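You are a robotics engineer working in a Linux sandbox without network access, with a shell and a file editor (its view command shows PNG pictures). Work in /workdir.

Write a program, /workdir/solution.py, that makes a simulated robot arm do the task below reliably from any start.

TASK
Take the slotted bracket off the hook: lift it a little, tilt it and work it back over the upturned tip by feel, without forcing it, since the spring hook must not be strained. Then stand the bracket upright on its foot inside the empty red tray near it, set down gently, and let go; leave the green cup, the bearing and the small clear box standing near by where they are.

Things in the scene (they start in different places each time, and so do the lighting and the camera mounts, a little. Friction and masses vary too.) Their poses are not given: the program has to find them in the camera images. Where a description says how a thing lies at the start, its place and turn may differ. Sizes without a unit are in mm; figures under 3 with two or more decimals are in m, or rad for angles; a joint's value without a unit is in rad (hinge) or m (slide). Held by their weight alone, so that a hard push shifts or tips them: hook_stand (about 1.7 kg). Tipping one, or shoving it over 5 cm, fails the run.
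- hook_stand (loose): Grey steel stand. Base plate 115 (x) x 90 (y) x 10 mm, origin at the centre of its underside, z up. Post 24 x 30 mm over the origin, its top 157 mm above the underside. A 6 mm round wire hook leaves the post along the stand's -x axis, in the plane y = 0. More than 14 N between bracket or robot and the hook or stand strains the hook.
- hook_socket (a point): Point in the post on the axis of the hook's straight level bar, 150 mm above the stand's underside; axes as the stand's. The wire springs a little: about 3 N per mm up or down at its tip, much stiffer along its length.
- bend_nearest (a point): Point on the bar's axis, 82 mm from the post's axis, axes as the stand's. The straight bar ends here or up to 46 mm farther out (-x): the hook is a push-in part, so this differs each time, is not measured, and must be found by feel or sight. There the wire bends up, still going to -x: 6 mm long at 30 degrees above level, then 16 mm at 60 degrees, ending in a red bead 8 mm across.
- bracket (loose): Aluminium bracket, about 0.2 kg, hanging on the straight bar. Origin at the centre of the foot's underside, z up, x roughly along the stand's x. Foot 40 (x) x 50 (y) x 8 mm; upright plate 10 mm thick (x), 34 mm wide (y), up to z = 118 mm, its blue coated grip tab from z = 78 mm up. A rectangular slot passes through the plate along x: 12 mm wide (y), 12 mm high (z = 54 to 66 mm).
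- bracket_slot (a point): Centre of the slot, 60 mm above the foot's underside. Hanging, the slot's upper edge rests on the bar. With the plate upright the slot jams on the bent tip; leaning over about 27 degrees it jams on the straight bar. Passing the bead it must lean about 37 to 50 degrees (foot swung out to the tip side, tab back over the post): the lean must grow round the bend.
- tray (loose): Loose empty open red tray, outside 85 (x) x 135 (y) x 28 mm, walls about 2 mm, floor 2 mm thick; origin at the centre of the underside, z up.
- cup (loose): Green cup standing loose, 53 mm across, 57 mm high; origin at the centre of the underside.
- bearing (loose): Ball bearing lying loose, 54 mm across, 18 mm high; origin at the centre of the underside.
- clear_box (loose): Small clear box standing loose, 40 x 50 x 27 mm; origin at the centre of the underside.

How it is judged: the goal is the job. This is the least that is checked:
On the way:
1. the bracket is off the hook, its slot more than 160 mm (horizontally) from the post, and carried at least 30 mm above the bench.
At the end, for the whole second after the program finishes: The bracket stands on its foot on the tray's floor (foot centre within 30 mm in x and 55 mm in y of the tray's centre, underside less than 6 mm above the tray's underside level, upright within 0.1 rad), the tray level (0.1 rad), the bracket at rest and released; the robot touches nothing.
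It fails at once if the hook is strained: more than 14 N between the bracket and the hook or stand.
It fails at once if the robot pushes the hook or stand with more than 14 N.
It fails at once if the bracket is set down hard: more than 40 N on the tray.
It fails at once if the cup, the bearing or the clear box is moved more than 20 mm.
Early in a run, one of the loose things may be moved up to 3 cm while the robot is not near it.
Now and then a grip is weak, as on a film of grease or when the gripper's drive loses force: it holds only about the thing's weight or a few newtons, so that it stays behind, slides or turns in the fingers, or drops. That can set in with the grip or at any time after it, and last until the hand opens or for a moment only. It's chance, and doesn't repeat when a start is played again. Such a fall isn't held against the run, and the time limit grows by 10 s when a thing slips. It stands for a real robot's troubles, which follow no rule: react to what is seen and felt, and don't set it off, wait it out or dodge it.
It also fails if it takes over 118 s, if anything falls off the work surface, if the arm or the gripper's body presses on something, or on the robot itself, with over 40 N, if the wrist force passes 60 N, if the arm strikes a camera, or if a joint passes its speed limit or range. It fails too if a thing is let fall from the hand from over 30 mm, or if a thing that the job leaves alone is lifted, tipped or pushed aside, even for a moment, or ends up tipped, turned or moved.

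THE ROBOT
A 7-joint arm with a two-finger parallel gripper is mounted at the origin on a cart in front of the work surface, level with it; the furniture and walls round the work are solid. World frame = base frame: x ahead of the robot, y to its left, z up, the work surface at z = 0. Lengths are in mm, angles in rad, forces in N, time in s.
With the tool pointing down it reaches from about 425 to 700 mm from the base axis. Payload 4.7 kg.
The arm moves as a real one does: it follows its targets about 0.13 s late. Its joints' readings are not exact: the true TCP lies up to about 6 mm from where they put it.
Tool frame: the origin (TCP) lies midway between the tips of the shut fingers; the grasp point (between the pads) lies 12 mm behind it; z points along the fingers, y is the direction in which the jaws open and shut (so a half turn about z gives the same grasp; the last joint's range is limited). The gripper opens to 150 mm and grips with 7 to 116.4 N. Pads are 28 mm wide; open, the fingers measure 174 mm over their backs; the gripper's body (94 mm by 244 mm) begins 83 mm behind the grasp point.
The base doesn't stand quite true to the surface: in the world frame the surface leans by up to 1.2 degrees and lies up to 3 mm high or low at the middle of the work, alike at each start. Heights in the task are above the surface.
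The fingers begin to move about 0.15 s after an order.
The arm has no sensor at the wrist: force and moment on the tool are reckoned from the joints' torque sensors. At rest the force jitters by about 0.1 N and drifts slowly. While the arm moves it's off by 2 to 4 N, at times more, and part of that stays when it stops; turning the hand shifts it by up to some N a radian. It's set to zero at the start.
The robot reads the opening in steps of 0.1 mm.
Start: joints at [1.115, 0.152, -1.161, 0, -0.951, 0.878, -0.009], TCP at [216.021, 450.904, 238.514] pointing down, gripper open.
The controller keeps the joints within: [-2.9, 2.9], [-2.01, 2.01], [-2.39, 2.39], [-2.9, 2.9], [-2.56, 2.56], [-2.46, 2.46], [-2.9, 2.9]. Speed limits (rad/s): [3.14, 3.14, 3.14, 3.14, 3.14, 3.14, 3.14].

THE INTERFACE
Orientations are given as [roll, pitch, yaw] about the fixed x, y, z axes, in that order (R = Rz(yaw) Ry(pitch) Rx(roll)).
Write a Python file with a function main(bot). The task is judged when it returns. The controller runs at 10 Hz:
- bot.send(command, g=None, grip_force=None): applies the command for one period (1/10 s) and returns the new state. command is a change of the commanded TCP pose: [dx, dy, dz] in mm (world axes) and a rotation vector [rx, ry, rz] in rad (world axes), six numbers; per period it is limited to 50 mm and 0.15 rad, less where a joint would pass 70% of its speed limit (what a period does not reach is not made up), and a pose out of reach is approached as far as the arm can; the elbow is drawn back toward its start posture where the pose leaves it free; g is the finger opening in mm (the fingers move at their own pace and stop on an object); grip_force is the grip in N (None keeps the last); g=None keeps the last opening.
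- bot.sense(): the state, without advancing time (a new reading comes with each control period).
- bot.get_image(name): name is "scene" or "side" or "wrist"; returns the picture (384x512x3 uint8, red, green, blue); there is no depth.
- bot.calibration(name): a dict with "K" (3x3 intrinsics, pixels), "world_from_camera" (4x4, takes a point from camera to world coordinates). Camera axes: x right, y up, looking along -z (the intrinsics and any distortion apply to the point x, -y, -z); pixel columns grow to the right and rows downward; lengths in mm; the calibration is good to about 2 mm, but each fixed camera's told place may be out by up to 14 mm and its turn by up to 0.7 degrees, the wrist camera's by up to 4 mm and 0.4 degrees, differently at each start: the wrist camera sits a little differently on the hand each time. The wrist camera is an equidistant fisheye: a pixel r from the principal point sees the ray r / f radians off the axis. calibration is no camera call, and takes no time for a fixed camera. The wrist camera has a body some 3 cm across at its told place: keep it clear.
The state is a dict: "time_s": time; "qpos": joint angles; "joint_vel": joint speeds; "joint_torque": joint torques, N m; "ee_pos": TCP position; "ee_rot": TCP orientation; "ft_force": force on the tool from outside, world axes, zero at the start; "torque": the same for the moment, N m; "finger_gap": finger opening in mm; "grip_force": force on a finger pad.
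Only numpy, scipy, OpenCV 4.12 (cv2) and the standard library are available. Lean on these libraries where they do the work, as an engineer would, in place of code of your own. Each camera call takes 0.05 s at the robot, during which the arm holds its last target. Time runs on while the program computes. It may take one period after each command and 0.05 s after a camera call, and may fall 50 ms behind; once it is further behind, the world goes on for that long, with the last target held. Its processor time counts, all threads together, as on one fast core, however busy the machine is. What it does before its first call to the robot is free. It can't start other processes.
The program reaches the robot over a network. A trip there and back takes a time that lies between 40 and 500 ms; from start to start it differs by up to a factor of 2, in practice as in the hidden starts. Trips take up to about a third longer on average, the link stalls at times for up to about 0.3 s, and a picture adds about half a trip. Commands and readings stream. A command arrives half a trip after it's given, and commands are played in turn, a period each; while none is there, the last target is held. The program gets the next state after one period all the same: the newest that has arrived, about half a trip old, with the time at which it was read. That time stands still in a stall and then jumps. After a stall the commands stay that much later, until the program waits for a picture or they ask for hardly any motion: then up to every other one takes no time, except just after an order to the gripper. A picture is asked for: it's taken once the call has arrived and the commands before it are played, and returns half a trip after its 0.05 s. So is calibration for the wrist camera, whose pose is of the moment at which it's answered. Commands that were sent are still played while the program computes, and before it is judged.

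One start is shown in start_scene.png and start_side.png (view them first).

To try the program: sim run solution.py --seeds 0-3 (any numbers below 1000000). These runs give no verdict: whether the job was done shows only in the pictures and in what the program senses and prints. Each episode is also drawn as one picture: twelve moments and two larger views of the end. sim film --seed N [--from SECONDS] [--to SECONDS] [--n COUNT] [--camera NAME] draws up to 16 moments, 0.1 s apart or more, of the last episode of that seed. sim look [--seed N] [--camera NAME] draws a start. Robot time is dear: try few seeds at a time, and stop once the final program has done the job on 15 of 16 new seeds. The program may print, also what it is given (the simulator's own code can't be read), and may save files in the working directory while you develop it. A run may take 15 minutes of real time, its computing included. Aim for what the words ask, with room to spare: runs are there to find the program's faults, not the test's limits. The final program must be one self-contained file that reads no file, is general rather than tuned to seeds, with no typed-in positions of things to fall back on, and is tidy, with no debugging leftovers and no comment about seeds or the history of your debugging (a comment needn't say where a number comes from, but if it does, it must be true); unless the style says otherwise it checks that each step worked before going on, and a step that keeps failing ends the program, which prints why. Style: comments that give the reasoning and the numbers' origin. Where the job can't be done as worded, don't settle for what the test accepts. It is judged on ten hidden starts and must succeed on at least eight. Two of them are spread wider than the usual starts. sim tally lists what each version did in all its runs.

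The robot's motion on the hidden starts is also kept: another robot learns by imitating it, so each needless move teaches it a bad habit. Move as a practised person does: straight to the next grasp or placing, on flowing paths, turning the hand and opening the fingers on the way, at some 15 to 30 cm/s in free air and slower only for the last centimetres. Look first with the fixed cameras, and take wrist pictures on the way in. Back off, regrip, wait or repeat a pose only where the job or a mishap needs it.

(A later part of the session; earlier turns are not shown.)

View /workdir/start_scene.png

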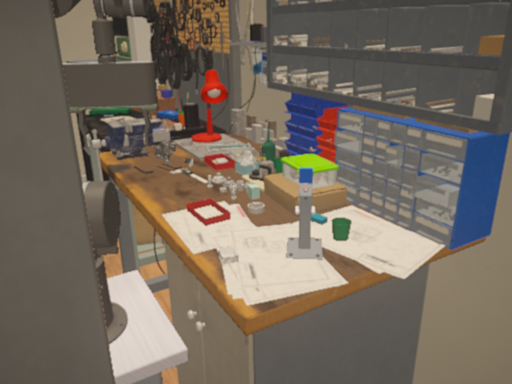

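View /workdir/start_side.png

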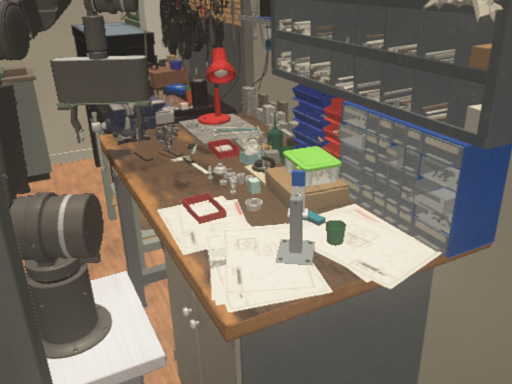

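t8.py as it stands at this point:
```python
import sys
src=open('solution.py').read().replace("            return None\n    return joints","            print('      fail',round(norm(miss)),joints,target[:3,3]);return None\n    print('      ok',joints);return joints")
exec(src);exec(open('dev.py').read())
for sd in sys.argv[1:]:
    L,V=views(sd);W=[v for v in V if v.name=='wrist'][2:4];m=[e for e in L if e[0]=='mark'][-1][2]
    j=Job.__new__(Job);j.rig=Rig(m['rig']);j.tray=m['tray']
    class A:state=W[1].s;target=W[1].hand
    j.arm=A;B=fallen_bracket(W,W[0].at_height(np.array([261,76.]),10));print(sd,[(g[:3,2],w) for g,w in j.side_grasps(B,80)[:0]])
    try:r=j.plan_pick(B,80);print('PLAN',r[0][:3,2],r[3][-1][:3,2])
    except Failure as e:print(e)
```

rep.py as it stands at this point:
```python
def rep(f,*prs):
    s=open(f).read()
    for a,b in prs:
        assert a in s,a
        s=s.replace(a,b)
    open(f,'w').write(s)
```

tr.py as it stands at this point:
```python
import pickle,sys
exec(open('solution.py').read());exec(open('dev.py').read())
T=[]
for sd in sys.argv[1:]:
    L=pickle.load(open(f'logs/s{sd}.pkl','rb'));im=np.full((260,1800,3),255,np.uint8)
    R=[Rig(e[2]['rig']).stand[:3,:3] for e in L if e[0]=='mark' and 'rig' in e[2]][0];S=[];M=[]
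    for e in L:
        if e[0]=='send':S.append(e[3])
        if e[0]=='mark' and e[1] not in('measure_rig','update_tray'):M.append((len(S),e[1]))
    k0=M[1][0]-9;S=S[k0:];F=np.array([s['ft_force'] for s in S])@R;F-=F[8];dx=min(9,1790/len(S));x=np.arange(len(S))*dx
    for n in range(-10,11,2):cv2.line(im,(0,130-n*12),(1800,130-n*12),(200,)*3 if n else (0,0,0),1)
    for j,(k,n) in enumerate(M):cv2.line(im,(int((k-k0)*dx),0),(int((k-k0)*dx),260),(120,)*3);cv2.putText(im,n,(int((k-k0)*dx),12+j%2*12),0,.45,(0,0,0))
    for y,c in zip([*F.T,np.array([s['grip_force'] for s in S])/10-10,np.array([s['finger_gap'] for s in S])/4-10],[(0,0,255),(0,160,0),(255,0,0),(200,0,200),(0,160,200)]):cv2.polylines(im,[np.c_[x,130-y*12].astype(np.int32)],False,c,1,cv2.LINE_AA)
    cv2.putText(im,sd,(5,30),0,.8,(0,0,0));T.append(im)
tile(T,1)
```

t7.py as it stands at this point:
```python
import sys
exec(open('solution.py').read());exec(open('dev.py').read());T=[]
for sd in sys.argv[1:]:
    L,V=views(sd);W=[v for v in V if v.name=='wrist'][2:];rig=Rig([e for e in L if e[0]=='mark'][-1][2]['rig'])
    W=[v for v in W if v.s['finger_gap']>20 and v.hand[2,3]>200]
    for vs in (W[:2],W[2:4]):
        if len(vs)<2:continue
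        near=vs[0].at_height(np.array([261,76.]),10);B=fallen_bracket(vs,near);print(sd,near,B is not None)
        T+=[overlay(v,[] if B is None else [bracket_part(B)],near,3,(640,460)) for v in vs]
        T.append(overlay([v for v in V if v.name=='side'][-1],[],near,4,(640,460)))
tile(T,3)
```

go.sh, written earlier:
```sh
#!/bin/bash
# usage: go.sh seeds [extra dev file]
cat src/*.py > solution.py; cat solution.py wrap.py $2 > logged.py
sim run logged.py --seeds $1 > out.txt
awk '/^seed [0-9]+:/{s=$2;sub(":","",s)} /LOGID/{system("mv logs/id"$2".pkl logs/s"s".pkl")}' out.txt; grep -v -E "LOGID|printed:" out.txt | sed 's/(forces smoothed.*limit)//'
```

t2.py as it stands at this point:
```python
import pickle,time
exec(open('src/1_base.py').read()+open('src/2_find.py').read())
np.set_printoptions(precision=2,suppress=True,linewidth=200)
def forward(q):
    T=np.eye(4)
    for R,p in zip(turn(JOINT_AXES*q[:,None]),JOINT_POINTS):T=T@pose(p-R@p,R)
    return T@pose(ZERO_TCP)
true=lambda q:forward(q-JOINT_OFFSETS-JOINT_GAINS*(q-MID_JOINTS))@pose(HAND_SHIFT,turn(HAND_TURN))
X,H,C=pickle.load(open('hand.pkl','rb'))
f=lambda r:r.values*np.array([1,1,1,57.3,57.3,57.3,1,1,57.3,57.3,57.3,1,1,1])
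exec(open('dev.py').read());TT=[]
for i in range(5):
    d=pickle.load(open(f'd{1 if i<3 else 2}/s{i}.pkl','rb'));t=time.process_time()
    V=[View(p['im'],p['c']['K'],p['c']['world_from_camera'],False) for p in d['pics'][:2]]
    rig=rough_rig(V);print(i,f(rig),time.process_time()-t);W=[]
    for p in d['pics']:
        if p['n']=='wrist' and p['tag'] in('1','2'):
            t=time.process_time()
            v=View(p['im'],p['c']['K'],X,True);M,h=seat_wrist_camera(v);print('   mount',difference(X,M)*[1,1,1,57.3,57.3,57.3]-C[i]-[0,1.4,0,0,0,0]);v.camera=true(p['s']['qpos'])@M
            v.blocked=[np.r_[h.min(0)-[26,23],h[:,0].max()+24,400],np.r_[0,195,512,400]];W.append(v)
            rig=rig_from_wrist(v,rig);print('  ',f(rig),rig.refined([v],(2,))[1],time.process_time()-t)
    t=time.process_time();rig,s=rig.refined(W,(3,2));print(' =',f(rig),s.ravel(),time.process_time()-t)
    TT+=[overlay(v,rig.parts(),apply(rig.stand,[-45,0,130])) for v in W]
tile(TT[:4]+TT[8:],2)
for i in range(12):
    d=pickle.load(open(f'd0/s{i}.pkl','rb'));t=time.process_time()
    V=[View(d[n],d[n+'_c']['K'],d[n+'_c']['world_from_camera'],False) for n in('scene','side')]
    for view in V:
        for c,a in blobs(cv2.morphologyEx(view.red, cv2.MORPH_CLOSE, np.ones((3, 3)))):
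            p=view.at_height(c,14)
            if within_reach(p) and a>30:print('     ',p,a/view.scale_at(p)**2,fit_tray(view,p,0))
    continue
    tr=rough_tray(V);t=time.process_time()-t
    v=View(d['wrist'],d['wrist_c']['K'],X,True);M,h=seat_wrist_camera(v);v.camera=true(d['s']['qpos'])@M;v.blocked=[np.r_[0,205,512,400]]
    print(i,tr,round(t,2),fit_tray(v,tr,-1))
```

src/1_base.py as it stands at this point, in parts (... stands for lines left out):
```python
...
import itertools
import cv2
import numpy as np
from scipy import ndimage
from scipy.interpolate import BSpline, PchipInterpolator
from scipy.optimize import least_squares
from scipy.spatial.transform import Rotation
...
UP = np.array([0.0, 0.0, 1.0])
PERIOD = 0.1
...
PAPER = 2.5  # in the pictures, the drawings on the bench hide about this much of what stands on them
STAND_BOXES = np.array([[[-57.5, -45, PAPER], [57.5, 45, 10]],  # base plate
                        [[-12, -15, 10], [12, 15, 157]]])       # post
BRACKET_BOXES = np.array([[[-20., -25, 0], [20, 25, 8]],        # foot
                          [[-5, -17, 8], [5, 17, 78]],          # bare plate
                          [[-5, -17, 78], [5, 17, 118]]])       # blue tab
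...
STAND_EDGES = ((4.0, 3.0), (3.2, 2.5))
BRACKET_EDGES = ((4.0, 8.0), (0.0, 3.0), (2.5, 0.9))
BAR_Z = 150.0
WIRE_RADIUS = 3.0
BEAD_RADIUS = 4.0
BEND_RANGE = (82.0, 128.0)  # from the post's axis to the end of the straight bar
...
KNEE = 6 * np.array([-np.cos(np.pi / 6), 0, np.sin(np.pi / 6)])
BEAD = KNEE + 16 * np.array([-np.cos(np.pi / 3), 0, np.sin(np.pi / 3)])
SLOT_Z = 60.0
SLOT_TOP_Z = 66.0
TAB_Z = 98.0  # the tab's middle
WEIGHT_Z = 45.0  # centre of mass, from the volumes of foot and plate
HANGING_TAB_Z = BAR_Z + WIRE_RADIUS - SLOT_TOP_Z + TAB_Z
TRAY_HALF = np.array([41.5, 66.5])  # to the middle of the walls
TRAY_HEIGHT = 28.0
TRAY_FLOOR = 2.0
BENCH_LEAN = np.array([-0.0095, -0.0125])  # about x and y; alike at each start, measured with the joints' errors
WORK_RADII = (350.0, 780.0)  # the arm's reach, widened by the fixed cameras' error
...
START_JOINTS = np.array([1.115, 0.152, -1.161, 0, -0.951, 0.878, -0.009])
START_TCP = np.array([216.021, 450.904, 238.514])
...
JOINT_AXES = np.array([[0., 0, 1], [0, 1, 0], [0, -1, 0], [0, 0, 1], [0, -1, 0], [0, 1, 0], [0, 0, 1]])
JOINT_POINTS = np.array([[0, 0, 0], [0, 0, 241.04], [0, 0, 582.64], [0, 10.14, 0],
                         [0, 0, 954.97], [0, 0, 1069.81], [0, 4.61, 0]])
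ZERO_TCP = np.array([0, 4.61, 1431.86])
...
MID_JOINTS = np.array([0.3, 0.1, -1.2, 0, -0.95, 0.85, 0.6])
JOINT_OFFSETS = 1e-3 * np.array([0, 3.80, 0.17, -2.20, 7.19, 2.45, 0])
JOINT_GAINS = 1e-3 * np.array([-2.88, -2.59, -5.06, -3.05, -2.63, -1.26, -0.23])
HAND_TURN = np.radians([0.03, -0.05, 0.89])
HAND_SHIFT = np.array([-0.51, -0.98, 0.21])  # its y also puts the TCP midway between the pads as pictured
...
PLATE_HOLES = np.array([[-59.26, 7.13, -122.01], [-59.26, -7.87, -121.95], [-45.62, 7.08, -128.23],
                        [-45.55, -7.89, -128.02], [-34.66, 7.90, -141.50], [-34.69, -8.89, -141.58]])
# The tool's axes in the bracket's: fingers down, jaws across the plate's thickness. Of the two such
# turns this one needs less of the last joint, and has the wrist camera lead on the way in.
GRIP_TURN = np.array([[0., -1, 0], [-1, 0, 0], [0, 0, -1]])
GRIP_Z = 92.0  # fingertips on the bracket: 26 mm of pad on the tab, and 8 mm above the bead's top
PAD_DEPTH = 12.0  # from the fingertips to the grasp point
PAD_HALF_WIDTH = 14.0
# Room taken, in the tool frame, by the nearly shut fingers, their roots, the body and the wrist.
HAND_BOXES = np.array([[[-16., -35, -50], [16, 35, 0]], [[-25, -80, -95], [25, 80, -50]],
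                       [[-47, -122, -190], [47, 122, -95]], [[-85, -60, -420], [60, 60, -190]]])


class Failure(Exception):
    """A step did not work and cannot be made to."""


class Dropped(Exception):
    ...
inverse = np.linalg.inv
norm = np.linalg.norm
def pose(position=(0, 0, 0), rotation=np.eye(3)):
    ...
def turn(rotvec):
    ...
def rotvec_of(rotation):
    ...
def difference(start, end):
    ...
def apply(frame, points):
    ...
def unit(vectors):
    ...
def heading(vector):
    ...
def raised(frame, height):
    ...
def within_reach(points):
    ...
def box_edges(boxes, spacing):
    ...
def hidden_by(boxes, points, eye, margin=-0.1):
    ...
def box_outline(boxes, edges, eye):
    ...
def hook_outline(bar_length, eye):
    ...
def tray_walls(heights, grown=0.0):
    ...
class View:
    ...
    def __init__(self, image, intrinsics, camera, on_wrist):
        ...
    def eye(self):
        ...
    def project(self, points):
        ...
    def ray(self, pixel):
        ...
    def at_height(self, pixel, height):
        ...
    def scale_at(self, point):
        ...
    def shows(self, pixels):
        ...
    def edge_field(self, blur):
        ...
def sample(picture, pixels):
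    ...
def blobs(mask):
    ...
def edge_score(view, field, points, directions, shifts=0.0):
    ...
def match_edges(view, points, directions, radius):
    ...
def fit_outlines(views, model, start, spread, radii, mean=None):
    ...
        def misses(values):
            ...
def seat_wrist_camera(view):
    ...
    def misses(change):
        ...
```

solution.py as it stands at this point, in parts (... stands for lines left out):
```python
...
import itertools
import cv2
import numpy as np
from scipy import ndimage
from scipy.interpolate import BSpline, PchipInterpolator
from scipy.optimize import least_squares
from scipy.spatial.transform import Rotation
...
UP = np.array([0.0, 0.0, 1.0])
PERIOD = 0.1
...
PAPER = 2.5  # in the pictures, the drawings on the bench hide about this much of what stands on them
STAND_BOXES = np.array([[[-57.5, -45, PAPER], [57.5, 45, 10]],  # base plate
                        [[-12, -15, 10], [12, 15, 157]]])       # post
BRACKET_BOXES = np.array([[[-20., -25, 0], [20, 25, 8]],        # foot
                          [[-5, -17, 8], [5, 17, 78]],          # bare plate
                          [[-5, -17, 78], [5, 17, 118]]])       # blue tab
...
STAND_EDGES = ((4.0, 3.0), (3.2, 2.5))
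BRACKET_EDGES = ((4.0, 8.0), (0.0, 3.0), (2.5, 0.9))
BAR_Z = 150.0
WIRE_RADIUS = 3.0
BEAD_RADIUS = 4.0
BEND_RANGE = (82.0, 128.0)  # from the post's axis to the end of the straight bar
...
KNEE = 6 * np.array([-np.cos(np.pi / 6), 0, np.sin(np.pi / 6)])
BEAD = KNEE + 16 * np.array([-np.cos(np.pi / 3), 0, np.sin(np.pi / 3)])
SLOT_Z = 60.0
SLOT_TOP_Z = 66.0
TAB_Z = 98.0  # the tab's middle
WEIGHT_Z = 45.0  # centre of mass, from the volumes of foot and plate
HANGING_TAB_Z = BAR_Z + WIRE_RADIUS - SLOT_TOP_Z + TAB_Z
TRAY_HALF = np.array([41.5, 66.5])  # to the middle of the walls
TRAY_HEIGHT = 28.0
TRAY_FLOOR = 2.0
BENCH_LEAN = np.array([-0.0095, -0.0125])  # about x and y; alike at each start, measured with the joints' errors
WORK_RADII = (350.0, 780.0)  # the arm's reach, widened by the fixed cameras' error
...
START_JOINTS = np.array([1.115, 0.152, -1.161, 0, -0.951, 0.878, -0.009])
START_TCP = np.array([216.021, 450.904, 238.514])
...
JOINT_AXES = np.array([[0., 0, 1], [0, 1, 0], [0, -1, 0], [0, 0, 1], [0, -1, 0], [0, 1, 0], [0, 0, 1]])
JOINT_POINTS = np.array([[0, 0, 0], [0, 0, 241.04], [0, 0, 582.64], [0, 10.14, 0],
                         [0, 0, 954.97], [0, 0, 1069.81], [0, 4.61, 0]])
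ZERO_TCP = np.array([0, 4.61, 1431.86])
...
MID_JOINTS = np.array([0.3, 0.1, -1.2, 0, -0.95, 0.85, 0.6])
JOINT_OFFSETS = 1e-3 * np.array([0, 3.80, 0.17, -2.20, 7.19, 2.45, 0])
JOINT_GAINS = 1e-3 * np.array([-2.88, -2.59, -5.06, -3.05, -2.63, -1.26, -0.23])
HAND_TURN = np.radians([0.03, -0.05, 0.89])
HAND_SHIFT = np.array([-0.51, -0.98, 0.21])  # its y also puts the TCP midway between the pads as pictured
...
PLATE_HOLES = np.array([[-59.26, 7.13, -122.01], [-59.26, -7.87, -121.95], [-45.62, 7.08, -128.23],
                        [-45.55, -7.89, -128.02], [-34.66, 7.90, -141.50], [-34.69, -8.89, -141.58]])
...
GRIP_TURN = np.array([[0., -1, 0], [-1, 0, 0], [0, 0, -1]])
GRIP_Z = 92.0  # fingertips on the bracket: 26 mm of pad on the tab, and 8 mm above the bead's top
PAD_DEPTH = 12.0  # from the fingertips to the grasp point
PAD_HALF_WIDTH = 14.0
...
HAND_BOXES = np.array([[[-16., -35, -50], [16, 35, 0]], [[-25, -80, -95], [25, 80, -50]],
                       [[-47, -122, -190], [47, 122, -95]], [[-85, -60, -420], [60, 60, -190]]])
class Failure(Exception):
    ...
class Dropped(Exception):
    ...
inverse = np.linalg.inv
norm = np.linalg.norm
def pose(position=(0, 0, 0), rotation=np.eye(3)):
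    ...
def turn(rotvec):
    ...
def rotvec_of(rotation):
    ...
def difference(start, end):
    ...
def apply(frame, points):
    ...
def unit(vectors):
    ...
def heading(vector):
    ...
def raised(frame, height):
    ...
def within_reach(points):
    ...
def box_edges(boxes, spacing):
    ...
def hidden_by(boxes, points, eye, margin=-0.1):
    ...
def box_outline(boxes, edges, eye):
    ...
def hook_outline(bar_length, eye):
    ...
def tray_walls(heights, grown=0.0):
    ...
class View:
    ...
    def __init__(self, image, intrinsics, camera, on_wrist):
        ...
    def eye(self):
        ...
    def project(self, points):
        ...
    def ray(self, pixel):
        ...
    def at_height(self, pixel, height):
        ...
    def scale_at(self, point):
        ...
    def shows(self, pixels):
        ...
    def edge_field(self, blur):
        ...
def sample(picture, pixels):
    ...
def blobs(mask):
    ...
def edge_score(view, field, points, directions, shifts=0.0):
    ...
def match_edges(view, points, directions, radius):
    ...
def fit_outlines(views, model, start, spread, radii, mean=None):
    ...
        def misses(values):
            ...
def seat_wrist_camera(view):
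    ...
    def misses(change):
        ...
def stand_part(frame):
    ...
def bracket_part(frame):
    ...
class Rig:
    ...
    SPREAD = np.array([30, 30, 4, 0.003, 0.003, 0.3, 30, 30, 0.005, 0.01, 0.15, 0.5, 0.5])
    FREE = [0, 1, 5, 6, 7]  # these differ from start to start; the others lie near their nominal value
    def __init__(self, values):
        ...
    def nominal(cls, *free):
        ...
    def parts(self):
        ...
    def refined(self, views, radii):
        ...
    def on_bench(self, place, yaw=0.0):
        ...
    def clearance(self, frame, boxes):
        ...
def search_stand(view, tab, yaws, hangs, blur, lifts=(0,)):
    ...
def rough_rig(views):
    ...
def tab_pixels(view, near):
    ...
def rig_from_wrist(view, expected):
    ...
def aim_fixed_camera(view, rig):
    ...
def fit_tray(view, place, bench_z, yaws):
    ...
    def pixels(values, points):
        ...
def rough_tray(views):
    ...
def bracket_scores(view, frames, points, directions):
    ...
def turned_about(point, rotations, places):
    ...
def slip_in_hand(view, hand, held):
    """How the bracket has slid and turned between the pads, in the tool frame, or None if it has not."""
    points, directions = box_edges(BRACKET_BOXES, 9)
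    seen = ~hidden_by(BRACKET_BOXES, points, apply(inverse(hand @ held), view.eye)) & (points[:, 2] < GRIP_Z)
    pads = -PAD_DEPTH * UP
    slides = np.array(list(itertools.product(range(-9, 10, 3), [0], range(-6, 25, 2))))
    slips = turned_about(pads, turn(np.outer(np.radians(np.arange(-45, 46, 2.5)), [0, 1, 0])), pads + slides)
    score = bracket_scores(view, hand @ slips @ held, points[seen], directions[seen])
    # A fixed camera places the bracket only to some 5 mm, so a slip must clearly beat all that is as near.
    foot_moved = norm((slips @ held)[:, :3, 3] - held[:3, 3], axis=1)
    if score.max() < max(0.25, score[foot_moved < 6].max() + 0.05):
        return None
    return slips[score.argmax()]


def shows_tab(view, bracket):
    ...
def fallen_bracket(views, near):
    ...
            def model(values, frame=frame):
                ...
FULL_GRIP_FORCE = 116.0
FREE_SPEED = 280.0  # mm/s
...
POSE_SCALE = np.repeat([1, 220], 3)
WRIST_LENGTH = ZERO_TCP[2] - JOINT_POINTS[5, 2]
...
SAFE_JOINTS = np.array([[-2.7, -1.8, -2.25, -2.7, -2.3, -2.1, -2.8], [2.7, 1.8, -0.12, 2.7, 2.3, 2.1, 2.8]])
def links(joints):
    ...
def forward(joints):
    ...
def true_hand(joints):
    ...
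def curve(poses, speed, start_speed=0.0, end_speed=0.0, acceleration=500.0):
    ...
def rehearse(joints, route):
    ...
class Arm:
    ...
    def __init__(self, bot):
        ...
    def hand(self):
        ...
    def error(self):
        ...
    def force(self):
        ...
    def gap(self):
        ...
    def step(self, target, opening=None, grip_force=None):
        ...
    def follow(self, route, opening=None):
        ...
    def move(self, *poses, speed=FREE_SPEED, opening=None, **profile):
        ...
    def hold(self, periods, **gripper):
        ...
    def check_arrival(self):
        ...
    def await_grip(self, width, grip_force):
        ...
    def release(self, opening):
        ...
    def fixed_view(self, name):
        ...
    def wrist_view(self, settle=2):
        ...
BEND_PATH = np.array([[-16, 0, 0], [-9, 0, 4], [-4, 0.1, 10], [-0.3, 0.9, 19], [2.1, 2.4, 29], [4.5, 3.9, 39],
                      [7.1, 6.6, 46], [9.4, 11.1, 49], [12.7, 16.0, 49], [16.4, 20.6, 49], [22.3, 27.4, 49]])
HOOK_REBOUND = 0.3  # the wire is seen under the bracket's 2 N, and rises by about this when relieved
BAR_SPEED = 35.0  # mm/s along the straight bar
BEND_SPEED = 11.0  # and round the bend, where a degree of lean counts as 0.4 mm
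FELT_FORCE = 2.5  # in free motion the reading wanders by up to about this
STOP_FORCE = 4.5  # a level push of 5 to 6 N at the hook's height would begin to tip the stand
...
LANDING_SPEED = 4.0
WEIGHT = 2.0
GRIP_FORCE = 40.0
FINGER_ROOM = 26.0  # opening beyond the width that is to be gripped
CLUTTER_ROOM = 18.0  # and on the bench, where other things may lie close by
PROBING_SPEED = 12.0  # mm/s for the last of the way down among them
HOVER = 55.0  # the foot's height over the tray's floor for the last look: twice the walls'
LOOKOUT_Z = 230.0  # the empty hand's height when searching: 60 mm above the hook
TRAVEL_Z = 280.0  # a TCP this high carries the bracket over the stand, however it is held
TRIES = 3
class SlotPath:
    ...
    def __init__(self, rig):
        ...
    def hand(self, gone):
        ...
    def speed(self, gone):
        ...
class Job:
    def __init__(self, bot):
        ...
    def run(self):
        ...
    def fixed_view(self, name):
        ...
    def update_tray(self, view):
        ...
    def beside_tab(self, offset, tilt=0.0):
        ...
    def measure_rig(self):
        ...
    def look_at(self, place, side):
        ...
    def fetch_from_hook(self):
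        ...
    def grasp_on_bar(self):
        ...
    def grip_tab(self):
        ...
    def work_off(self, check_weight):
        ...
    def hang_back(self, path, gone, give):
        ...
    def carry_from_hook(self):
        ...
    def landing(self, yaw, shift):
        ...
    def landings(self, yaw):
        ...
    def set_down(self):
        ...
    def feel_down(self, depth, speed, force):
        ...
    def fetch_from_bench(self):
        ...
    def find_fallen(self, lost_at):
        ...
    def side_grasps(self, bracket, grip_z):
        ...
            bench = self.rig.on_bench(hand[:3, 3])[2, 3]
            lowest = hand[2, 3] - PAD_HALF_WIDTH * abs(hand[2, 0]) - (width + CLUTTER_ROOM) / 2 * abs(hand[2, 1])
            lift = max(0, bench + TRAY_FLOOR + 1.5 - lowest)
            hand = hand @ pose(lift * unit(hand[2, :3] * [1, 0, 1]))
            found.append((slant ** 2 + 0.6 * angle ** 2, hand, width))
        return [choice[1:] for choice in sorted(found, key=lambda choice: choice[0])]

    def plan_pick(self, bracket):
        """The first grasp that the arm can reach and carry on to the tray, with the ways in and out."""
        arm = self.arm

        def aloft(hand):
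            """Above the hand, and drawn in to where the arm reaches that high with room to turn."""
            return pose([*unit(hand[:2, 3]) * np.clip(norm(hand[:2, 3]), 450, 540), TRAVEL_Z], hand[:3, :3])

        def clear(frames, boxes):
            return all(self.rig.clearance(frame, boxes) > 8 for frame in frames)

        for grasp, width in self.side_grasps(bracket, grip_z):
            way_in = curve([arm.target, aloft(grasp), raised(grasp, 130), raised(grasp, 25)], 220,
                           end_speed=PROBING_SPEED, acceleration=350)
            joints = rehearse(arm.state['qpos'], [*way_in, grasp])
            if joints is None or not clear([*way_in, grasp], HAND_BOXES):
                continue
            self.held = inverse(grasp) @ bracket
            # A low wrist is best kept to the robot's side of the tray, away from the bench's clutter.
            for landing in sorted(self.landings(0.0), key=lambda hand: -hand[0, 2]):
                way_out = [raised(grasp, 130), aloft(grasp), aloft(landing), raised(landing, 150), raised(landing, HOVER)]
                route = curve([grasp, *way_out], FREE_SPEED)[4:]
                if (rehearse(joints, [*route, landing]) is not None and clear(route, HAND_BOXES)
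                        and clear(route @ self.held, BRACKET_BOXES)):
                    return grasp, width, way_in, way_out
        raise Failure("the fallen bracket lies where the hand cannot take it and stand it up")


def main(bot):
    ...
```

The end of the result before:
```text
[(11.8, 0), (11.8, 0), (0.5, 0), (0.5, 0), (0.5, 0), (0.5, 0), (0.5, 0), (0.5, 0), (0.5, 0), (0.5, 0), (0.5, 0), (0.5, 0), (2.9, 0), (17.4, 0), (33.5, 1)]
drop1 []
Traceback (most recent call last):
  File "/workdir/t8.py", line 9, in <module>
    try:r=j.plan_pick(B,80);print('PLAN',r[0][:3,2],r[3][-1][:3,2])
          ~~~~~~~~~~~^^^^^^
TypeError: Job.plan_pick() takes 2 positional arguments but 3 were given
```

```bash
cd /workdir; sed -i 's/def plan_pick(self, bracket):/def plan_pick(self, bracket, grip_z):/' src/4_job.py; cat src/*.py > solution.py;  python3 t8.py drop1 drop2 drop3 | head -90
```

```text
drop1 []
      fail 1 [ 0.96  1.09 -0.09 -0.46 -0.46  2.    2.24] [430.75 403.56 244.01]
      fail 3 [ 0.9   1.09 -0.1  -0.34 -0.32  2.12 -0.58] [433.11 404.35 242.56]
      fail 2 [ 1.07  1.16 -0.09 -0.72 -0.45  2.04  1.85] [417.45 402.12 250.47]
      fail 4 [ 0.92  1.09 -0.1  -0.36 -0.33  2.17 -0.45] [411.76 404.24 251.67]
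      fail 1 [ 0.84  1.09 -0.1  -0.21 -0.37  1.88  2.55] [482.88 442.8  198.15]
      fail 2 [ 0.84  1.09 -0.12 -0.21 -0.33  1.91 -0.58] [484.   443.83 196.85]
      ok [ 0.77  1.04 -0.48 -0.07 -0.53  1.2   2.59]
      fail 1 [ 0.79 -0.13 -1.44 -0.12 -0.89  0.57  2.87] [415.1  349.55 276.32]
      fail 2 [ 0.82  0.13 -1.15 -0.14 -0.9   0.8   2.81] [417.84 365.36 268.25]
      fail 1 [ 0.86  0.19 -1.09 -0.18 -0.9   0.85  2.85] [419.01 368.5  266.15]
      fail 1 [ 0.85  0.3  -0.97 -0.17 -0.88  0.96  2.8 ] [423.12 377.25 260.22]
      fail 5 [-0.46 -0.24 -2.27  1.32 -0.94  0.63  1.07] [431.59 288.29 272.64]
      fail 1 [ 0.87  0.34 -0.92 -0.19 -0.88  1.    2.81] [424.32 379.57 258.5 ]
      fail 1 [ 0.88  0.38 -0.88 -0.21 -0.87  1.04  2.81] [425.4  381.63 256.98]
      fail 3 [ 0.54  1.08 -0.11  0.38 -0.3   2.34  1.81] [413.03 341.27 278.29]
      fail 4 [ 0.48  1.1  -0.12  0.55 -0.28  2.34  1.77] [415.02 344.94 279.62]
      ok [ 0.77  1.04 -0.49 -0.07 -0.52  1.21 -0.55]
      fail 6 [ 1.51 -0.3  -2.25 -1.31 -0.81  0.6   1.71] [435.21 310.01 276.29]
      ok [ 1.46  0.86 -1.68 -1.21 -0.93  0.85  2.58]
PLAN [-0.03 -0.12 -0.99] [ 0.87 -0.5  -0.02]
drop2 []
      fail 2 [ 0.63  1.07 -0.08 -0.22 -0.34  1.99  2.69] [546.26 321.86 234.59]
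      fail 4 [ 0.62  1.12 -0.05 -0.22 -0.15  2.15 -0.45] [554.44 326.68 229.7 ]
      ok [ 0.58  1.   -0.47 -0.09 -0.54  1.23  2.74]
      fail 2 [ 0.61  0.26 -0.98 -0.09 -0.88  0.95  2.86] [478.23 293.66 269.52]
      fail 2 [ 0.6   0.42 -0.82 -0.1  -0.84  1.09  2.81] [498.27 298.87 260.13]
      fail 2 [ 0.59  0.25 -0.99 -0.06 -0.88  0.95  2.81] [477.03 293.69 269.98]
      fail 2 [ 0.61  0.44 -0.8  -0.11 -0.84  1.11  2.82] [500.73 299.74 258.91]
      fail 1 [ 0.61  0.45 -0.78 -0.12 -0.84  1.12  2.83] [502.19 300.28 258.18]
      fail 6 [-0.02  0.03 -2.27  1.35 -0.66  0.33  0.98] [453.07 363.91  74.87]
      fail 1 [ 0.62  0.46 -0.77 -0.13 -0.83  1.13  2.84] [503.15 300.67 257.69]
      fail 1 [ 0.63  0.48 -0.76 -0.13 -0.83  1.14  2.85] [503.89 301.   257.31]
      fail 1 [ 0.62  0.51 -0.72 -0.13 -0.82  1.17  2.84] [508.44 302.93 254.97]
      fail 2 [ 0.45  1.04 -0.14  0.34 -0.36  2.24  1.47] [443.93 305.23 280.  ]
      fail 1 [ 0.39  1.   -0.21  0.48 -0.46  2.11  1.41] [439.72 311.49 279.74]
      fail 2 [ 0.39  1.07 -0.2   0.69 -0.4   2.18  1.23] [419.88 340.74 276.4 ]
      ok [ 0.58  0.99 -0.48 -0.09 -0.52  1.24 -0.4 ]
      fail 1 [ 1.29 -0.22 -2.26 -1.24 -0.6   0.37  1.8 ] [455.5  359.21 171.25]
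      ok [ 1.38  0.3  -1.97 -1.18 -0.73  0.51  2.19]
PLAN [-0.03 -0.12 -0.99] [ 0.86 -0.16 -0.49]
drop3 []
      fail 1 [ 0.52  1.07 -0.1  -0.11 -0.34  2.19  1.83] [501.82 263.63 252.77]
      fail 3 [ 0.4   1.06 -0.09  0.13 -0.39  2.11 -0.48] [512.23 258.89 249.02]
      fail 1 [ 0.67  1.07 -0.11 -0.4  -0.45  2.07  1.37] [496.88 269.95 251.89]
      fail 4 [ 0.48  1.1  -0.06 -0.   -0.26  2.28 -0.42] [500.6  264.43 252.91]
      fail 1 [ 0.32  1.17 -0.08  0.28 -0.19  2.09  2.61] [580.34 284.44 180.69]
      fail 1 [ 0.31  1.11 -0.12  0.29 -0.35  1.96 -0.53] [569.11 278.94 197.13]
      ok [ 0.24  0.98 -0.62  0.35 -0.52  1.26  2.47]
      fail 2 [ 0.31 -0.46 -1.84  0.23 -0.77  0.33  2.84] [477.82 251.21 279.95]
      fail 2 [ 0.32 -0.22 -1.55  0.18 -0.79  0.59  2.87] [482.36 247.91 277.89]
      fail 2 [ 0.32 -0.04 -1.35  0.18 -0.79  0.76  2.86] [487.36 247.19 274.45]
      fail 5 [-0.45 -0.3  -2.3   1.36 -0.86  0.58  1.21] [471.06 267.07 274.22]
      fail 2 [ 0.3   0.12 -1.18  0.2  -0.79  0.93  2.81] [493.41 247.83 269.69]
      ok [-0.42  0.68 -2.01  1.33 -0.86  0.78  0.43]
PLAN [-0.32  0.26 -0.91] [ 0.17  0.98 -0.05]
```

```bash
cd /workdir; python3 - <<'E'
from rep import rep
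rep('src/1_base.py',("[[-85, -60, -420], [60, 60, -190]]])","[[-85, -60, -300], [60, 60, -190]],\n                       [[-110, -110, -450], [110, 110, -300]]])"),
("# Room taken, in the tool frame, by the nearly shut fingers, their roots, the body and the wrist.","# Room taken, in the tool frame, by the nearly shut fingers, their roots, the body, the neck with the\n# camera, and the wrist. The body's size is given; the others are generous guesses from pictures."))
E
./go.sh 1-6 inj_drop.py | grep -v -E "drawn|rig |tray True"| head -90
```

```text
seed 1: ran (44.28 s, 1.19 s of it while the program computed)
  peaks : {'wrist_N': 9.94, 'joint_speed': 0.51}
    DROP 6
    The bracket slipped out of the fingers.
    fallen [ -1.     0.03   0.02 506.89   0.02   0.06   1.   422.29   0.03   1.    -0.06  34.23]
    foot [ -44.55 -135.22   44.24]
    The bracket has slid in the fingers; allowing for it.
    tray False [439.31 296.98   2.96]
    foot [-0.29  0.05  1.02]
    The bracket stands in the tray.
seed 2: stopped at 32.84 s: the force at the wrist passed 60 N (32.84 s, 1.13 s of it while the program computed)
  peaks : {'wrist_N': 60.08, 'joint_speed': 0.41}
    DROP 9
    The bracket slipped out of the fingers.
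    fallen [ -0.8    0.03   0.6  587.71   0.6    0.1    0.8  311.99  -0.03   0.99  -0.1   34.24]
    foot [  88.49 -113.8    80.97]
seed 3: ran (43.66 s, 1.06 s of it while the program computed)
  peaks : {'wrist_N': 7.18, 'joint_speed': 0.46}
    DROP 12
    The bracket slipped out of the fingers.
    fallen [  0.06  -0.75   0.66 575.55   1.     0.05  -0.02 248.52  -0.02   0.66   0.75  21.61]
    foot [  -5.64 -100.03   28.22]
    The bracket has slid in the fingers; allowing for it.
    foot [ 0.55 -0.37 -0.2 ]
    The bracket stands in the tray.
seed 4: ran (27.55 s, 0.67 s of it while the program computed)
  peaks : {'wrist_N': 20.93, 'joint_speed': 0.36}
    Gripping anew: weak grip.
    DROP 1
    foot [-0.15 -0.4  11.6 ]
    The bracket stands in the tray.
seed 5: ran (45.72 s, 1.16 s of it while the program computed)
  peaks : {'wrist_N': 6.56, 'joint_speed': 0.42}
    DROP 15
    The bracket slipped out of the fingers.
    fallen [  0.95   0.     0.32 525.94   0.32  -0.14  -0.94 212.53   0.04   0.99  -0.14  31.66]
    foot [-104.57  -52.09   37.56]
    The bracket has slid in the fingers; allowing for it.
    tray False [441.1  291.89   1.93]
    foot [ 0.22 -0.34 -2.28]
    The bracket stands in the tray.
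seed 6: ran (29.11 s, 1.12 s of it while the program computed)
  peaks : {'wrist_N': 6.3, 'joint_speed': 0.34}
    Gripping anew: weak grip.
    DROP 4
    The bracket slipped out of the fingers.
    fallen [ -0.15   0.92   0.36 487.81  -0.01   0.37  -0.93 201.58  -0.99  -0.14  -0.05  18.49]
    Stopped: the fallen bracket lies where the hand cannot take it and stand it up.
6 run
```

```bash
cd /workdir; for i in 1 2 3 4 5 6; do cp logs/s$i.pkl logs/sdrop$i.pkl; done; python3 tr.py 2 4 6; cp pics/m.png pics/m2.png; python3 t7.py 2 6; python3 t8.py drop6 | head -30; cat > t9.py <<'E'
import sys
exec(open('solution.py').read().replace("    if score.max() < max(0.25","    print('  slip',score.max(),score[foot_moved<6].max(),score[foot_moved<3].max(),difference(held,slips[score.argmax()]@held))\n    if score.max() < max(0.25"));exec(open('dev.py').read())
for sd in sys.argv[1:]:
    L,V=views(sd)
    for k,e in enumerate(L):
        if e[0]=='mark' and e[1]=='work_off':
            s0=[x for x in L[:k] if x[0] in('send','sense')][-1][-1];print(sd,[(round(float(true_hand(x[3]['qpos'])[2,3]-true_hand(s0['qpos'])[2,3]),1),round(float(s0['ft_force'][2]-x[3]['ft_force'][2]),1),round(x[3]['grip_force'])) for x in L[k+5:k+16] if x[0]=='send'])
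        if e[0]=='mark' and e[1]=='set_down':
            n=len([x for x in L[:k] if x[0]=='img']);v=V[n];v.camera=aim_fixed_camera(V[4],Rig(e[2]['rig']));slip_in_hand(v,v.hand,e[2]['held'])
E
python3 t9.py drop0 drop1 drop3 drop4 drop5 drop6 7 8 9; sim film --seed 2 --from 26 --to 32.8 --n 8 --camera side
```

View /workdir/pics/m.png

View /workdir/pics/m2.png

```text
2 [480.49 361.28  10.  ] False
2 [593.28 308.82  10.  ] True
6 [509.33  60.01  10.  ] True
drop6 []
      ok [-0.12  0.68 -1.14  0.43 -0.85  0.86 -2.05]
      ok [-0.12  0.67 -1.18  0.43 -0.77  0.93  1.08]
      ok [-0.24  0.84 -1.05  0.6  -0.88  0.97 -2.14]
      ok [-0.24  0.81 -1.1   0.6  -0.76  1.07  0.99]
      ok [ 0.03  0.56 -1.23  0.24 -0.82  0.77 -1.92]
      ok [ 0.04  0.55 -1.25  0.24 -0.78  0.8   1.22]
      ok [ 0.19  0.5  -1.28  0.05 -0.81  0.71 -1.76]
      ok [ 0.19  0.49 -1.29  0.05 -0.8   0.72  1.38]
the fallen bracket lies where the hand cannot take it and stand it up
drop0 [(0.0, 0.4, 40), (0.0, 0.2, 40), (0.2, 1.3, 40), (1.0, 2.8, 40), (2.1, 2.5, 40), (2.8, 2.8, 40), (3.5, 2.9, 40), (4.5, 2.6, 40), (4.1, 3.0, 40), (3.8, 2.6, 40), (3.8, 2.2, 40)]
  slip 0.44797589827577616 0.44797589827577616 0.44797589827577616 [1.54 0.   1.9  0.   0.04 0.  ]
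drop1 [(0.0, 0.2, 40), (0.0, 0.2, 40), (0.0, 0.6, 40), (0.7, 2.4, 40), (1.1, 2.9, 40), (2.5, 3.2, 40), (3.1, 3.7, 40), (3.5, 3.6, 40), (4.2, 3.6, 40), (4.5, 3.7, 40), (4.1, 3.4, 40)]
  slip 0.2901851700804695 0.15533307483677064 0.13414462852196793 [-9.  0. 12.  0.  0.  0.]
drop3 [(0.0, 0.1, 40), (0.1, 0.7, 40), (1.0, 2.3, 40), (2.2, 2.6, 40), (3.2, 2.6, 40), (4.1, 2.6, 40), (4.3, 2.2, 40), (4.1, 2.2, 40), (3.9, 2.0, 40), (3.9, 2.4, 40), (3.9, 2.5, 40)]
  slip 0.2849866548987879 0.22774810071939805 0.19783627610665 [-3.22  0.   10.41  0.    0.04  0.  ]
drop4 [(0.0, 0.0, 10), (0.0, -0.1, 10), (0.0, -0.0, 10), (0.5, 1.6, 10), (1.9, 1.3, 10), (2.4, 2.9, 116), (2.8, 3.0, 116), (3.1, 3.1, 116), (3.2, 3.1, 116), (3.1, 3.1, 116)]
drop4 [(0.0, -0.0, 40), (0.0, 0.2, 40), (0.1, 0.8, 40), (0.6, 2.6, 40), (1.9, 2.7, 40), (3.1, 3.1, 40), (3.4, 2.9, 40), (4.1, 3.2, 40), (5.0, 2.8, 40), (6.2, 2.4, 40), (7.1, 4.1, 40)]
  slip 0.3289483812248502 0.30756983424198936 0.2730174849260836 [3. 0. 8. 0. 0. 0.]
drop5 [(0.0, -0.4, 40), (-0.0, -0.3, 40), (0.9, 2.1, 40), (1.8, 2.6, 40), (2.9, 2.7, 40), (3.8, 3.2, 40), (4.9, 2.8, 40), (4.6, 3.2, 40), (4.3, 3.3, 40), (4.3, 2.9, 40), (4.3, 2.9, 40)]
  slip 0.2522700267064881 0.03244173749988376 0.007438151700814675 [-4.92  0.   12.94 -0.    0.09 -0.  ]
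drop6 [(-0.0, 0.8, 6), (-0.0, 0.9, 6), (0.0, 1.5, 6), (1.2, 1.2, 6), (2.0, 1.7, 6), (2.6, 1.8, 6), (2.8, 1.9, 6), (2.8, 1.9, 6), (2.8, 1.7, 6), (2.8, 1.8, 6)]
drop6 [(0.0, 0.3, 40), (0.0, 0.6, 40), (0.0, 0.4, 40), (1.0, 2.2, 40), (2.0, 1.8, 40), (2.5, 2.0, 40), (3.0, 2.5, 40), (3.5, 2.6, 40), (4.4, 2.9, 40), (5.4, 2.8, 40), (6.0, 3.0, 40)]
7 [(0.0, 0.6, 40), (-0.0, 0.7, 40), (0.1, 1.0, 40), (0.7, 2.6, 40), (2.5, 3.0, 40), (3.7, 3.3, 40), (3.7, 3.4, 40), (3.6, 3.3, 40), (3.4, 3.6, 40), (3.4, 3.6, 40), (3.4, 4.0, 40)]
  slip 0.38256467585047466 0.38256467585047466 0.38256467585047466 [0. 0. 0. 0. 0. 0.]
8 [(0.0, 0.3, 40), (0.0, 0.3, 40), (0.1, 0.8, 40), (0.6, 2.3, 40), (2.4, 2.5, 40), (3.6, 2.5, 40), (4.9, 2.2, 40), (4.7, 2.8, 40), (4.4, 2.7, 40), (4.3, 2.7, 40), (4.2, 3.0, 40)]
  slip 0.42028098381832957 0.42028098381832957 0.3868732522779283 [ 3.  0. -2.  0.  0.  0.]
9 [(0.0, -0.0, 40), (0.0, 0.3, 40), (-0.0, 0.3, 40), (-0.0, 0.3, 40), (0.0, 0.3, 40), (0.0, 0.5, 40), (0.5, 2.4, 40), (1.6, 2.2, 40), (2.8, 3.2, 40), (4.0, 2.8, 40), (5.2, 2.5, 40)]
  slip 0.44480906036287776 0.44480906036287776 0.44480906036287776 [ 0.  0. -2.  0.  0.  0.]
picture: /workdir/pics/part_0_2.png
```

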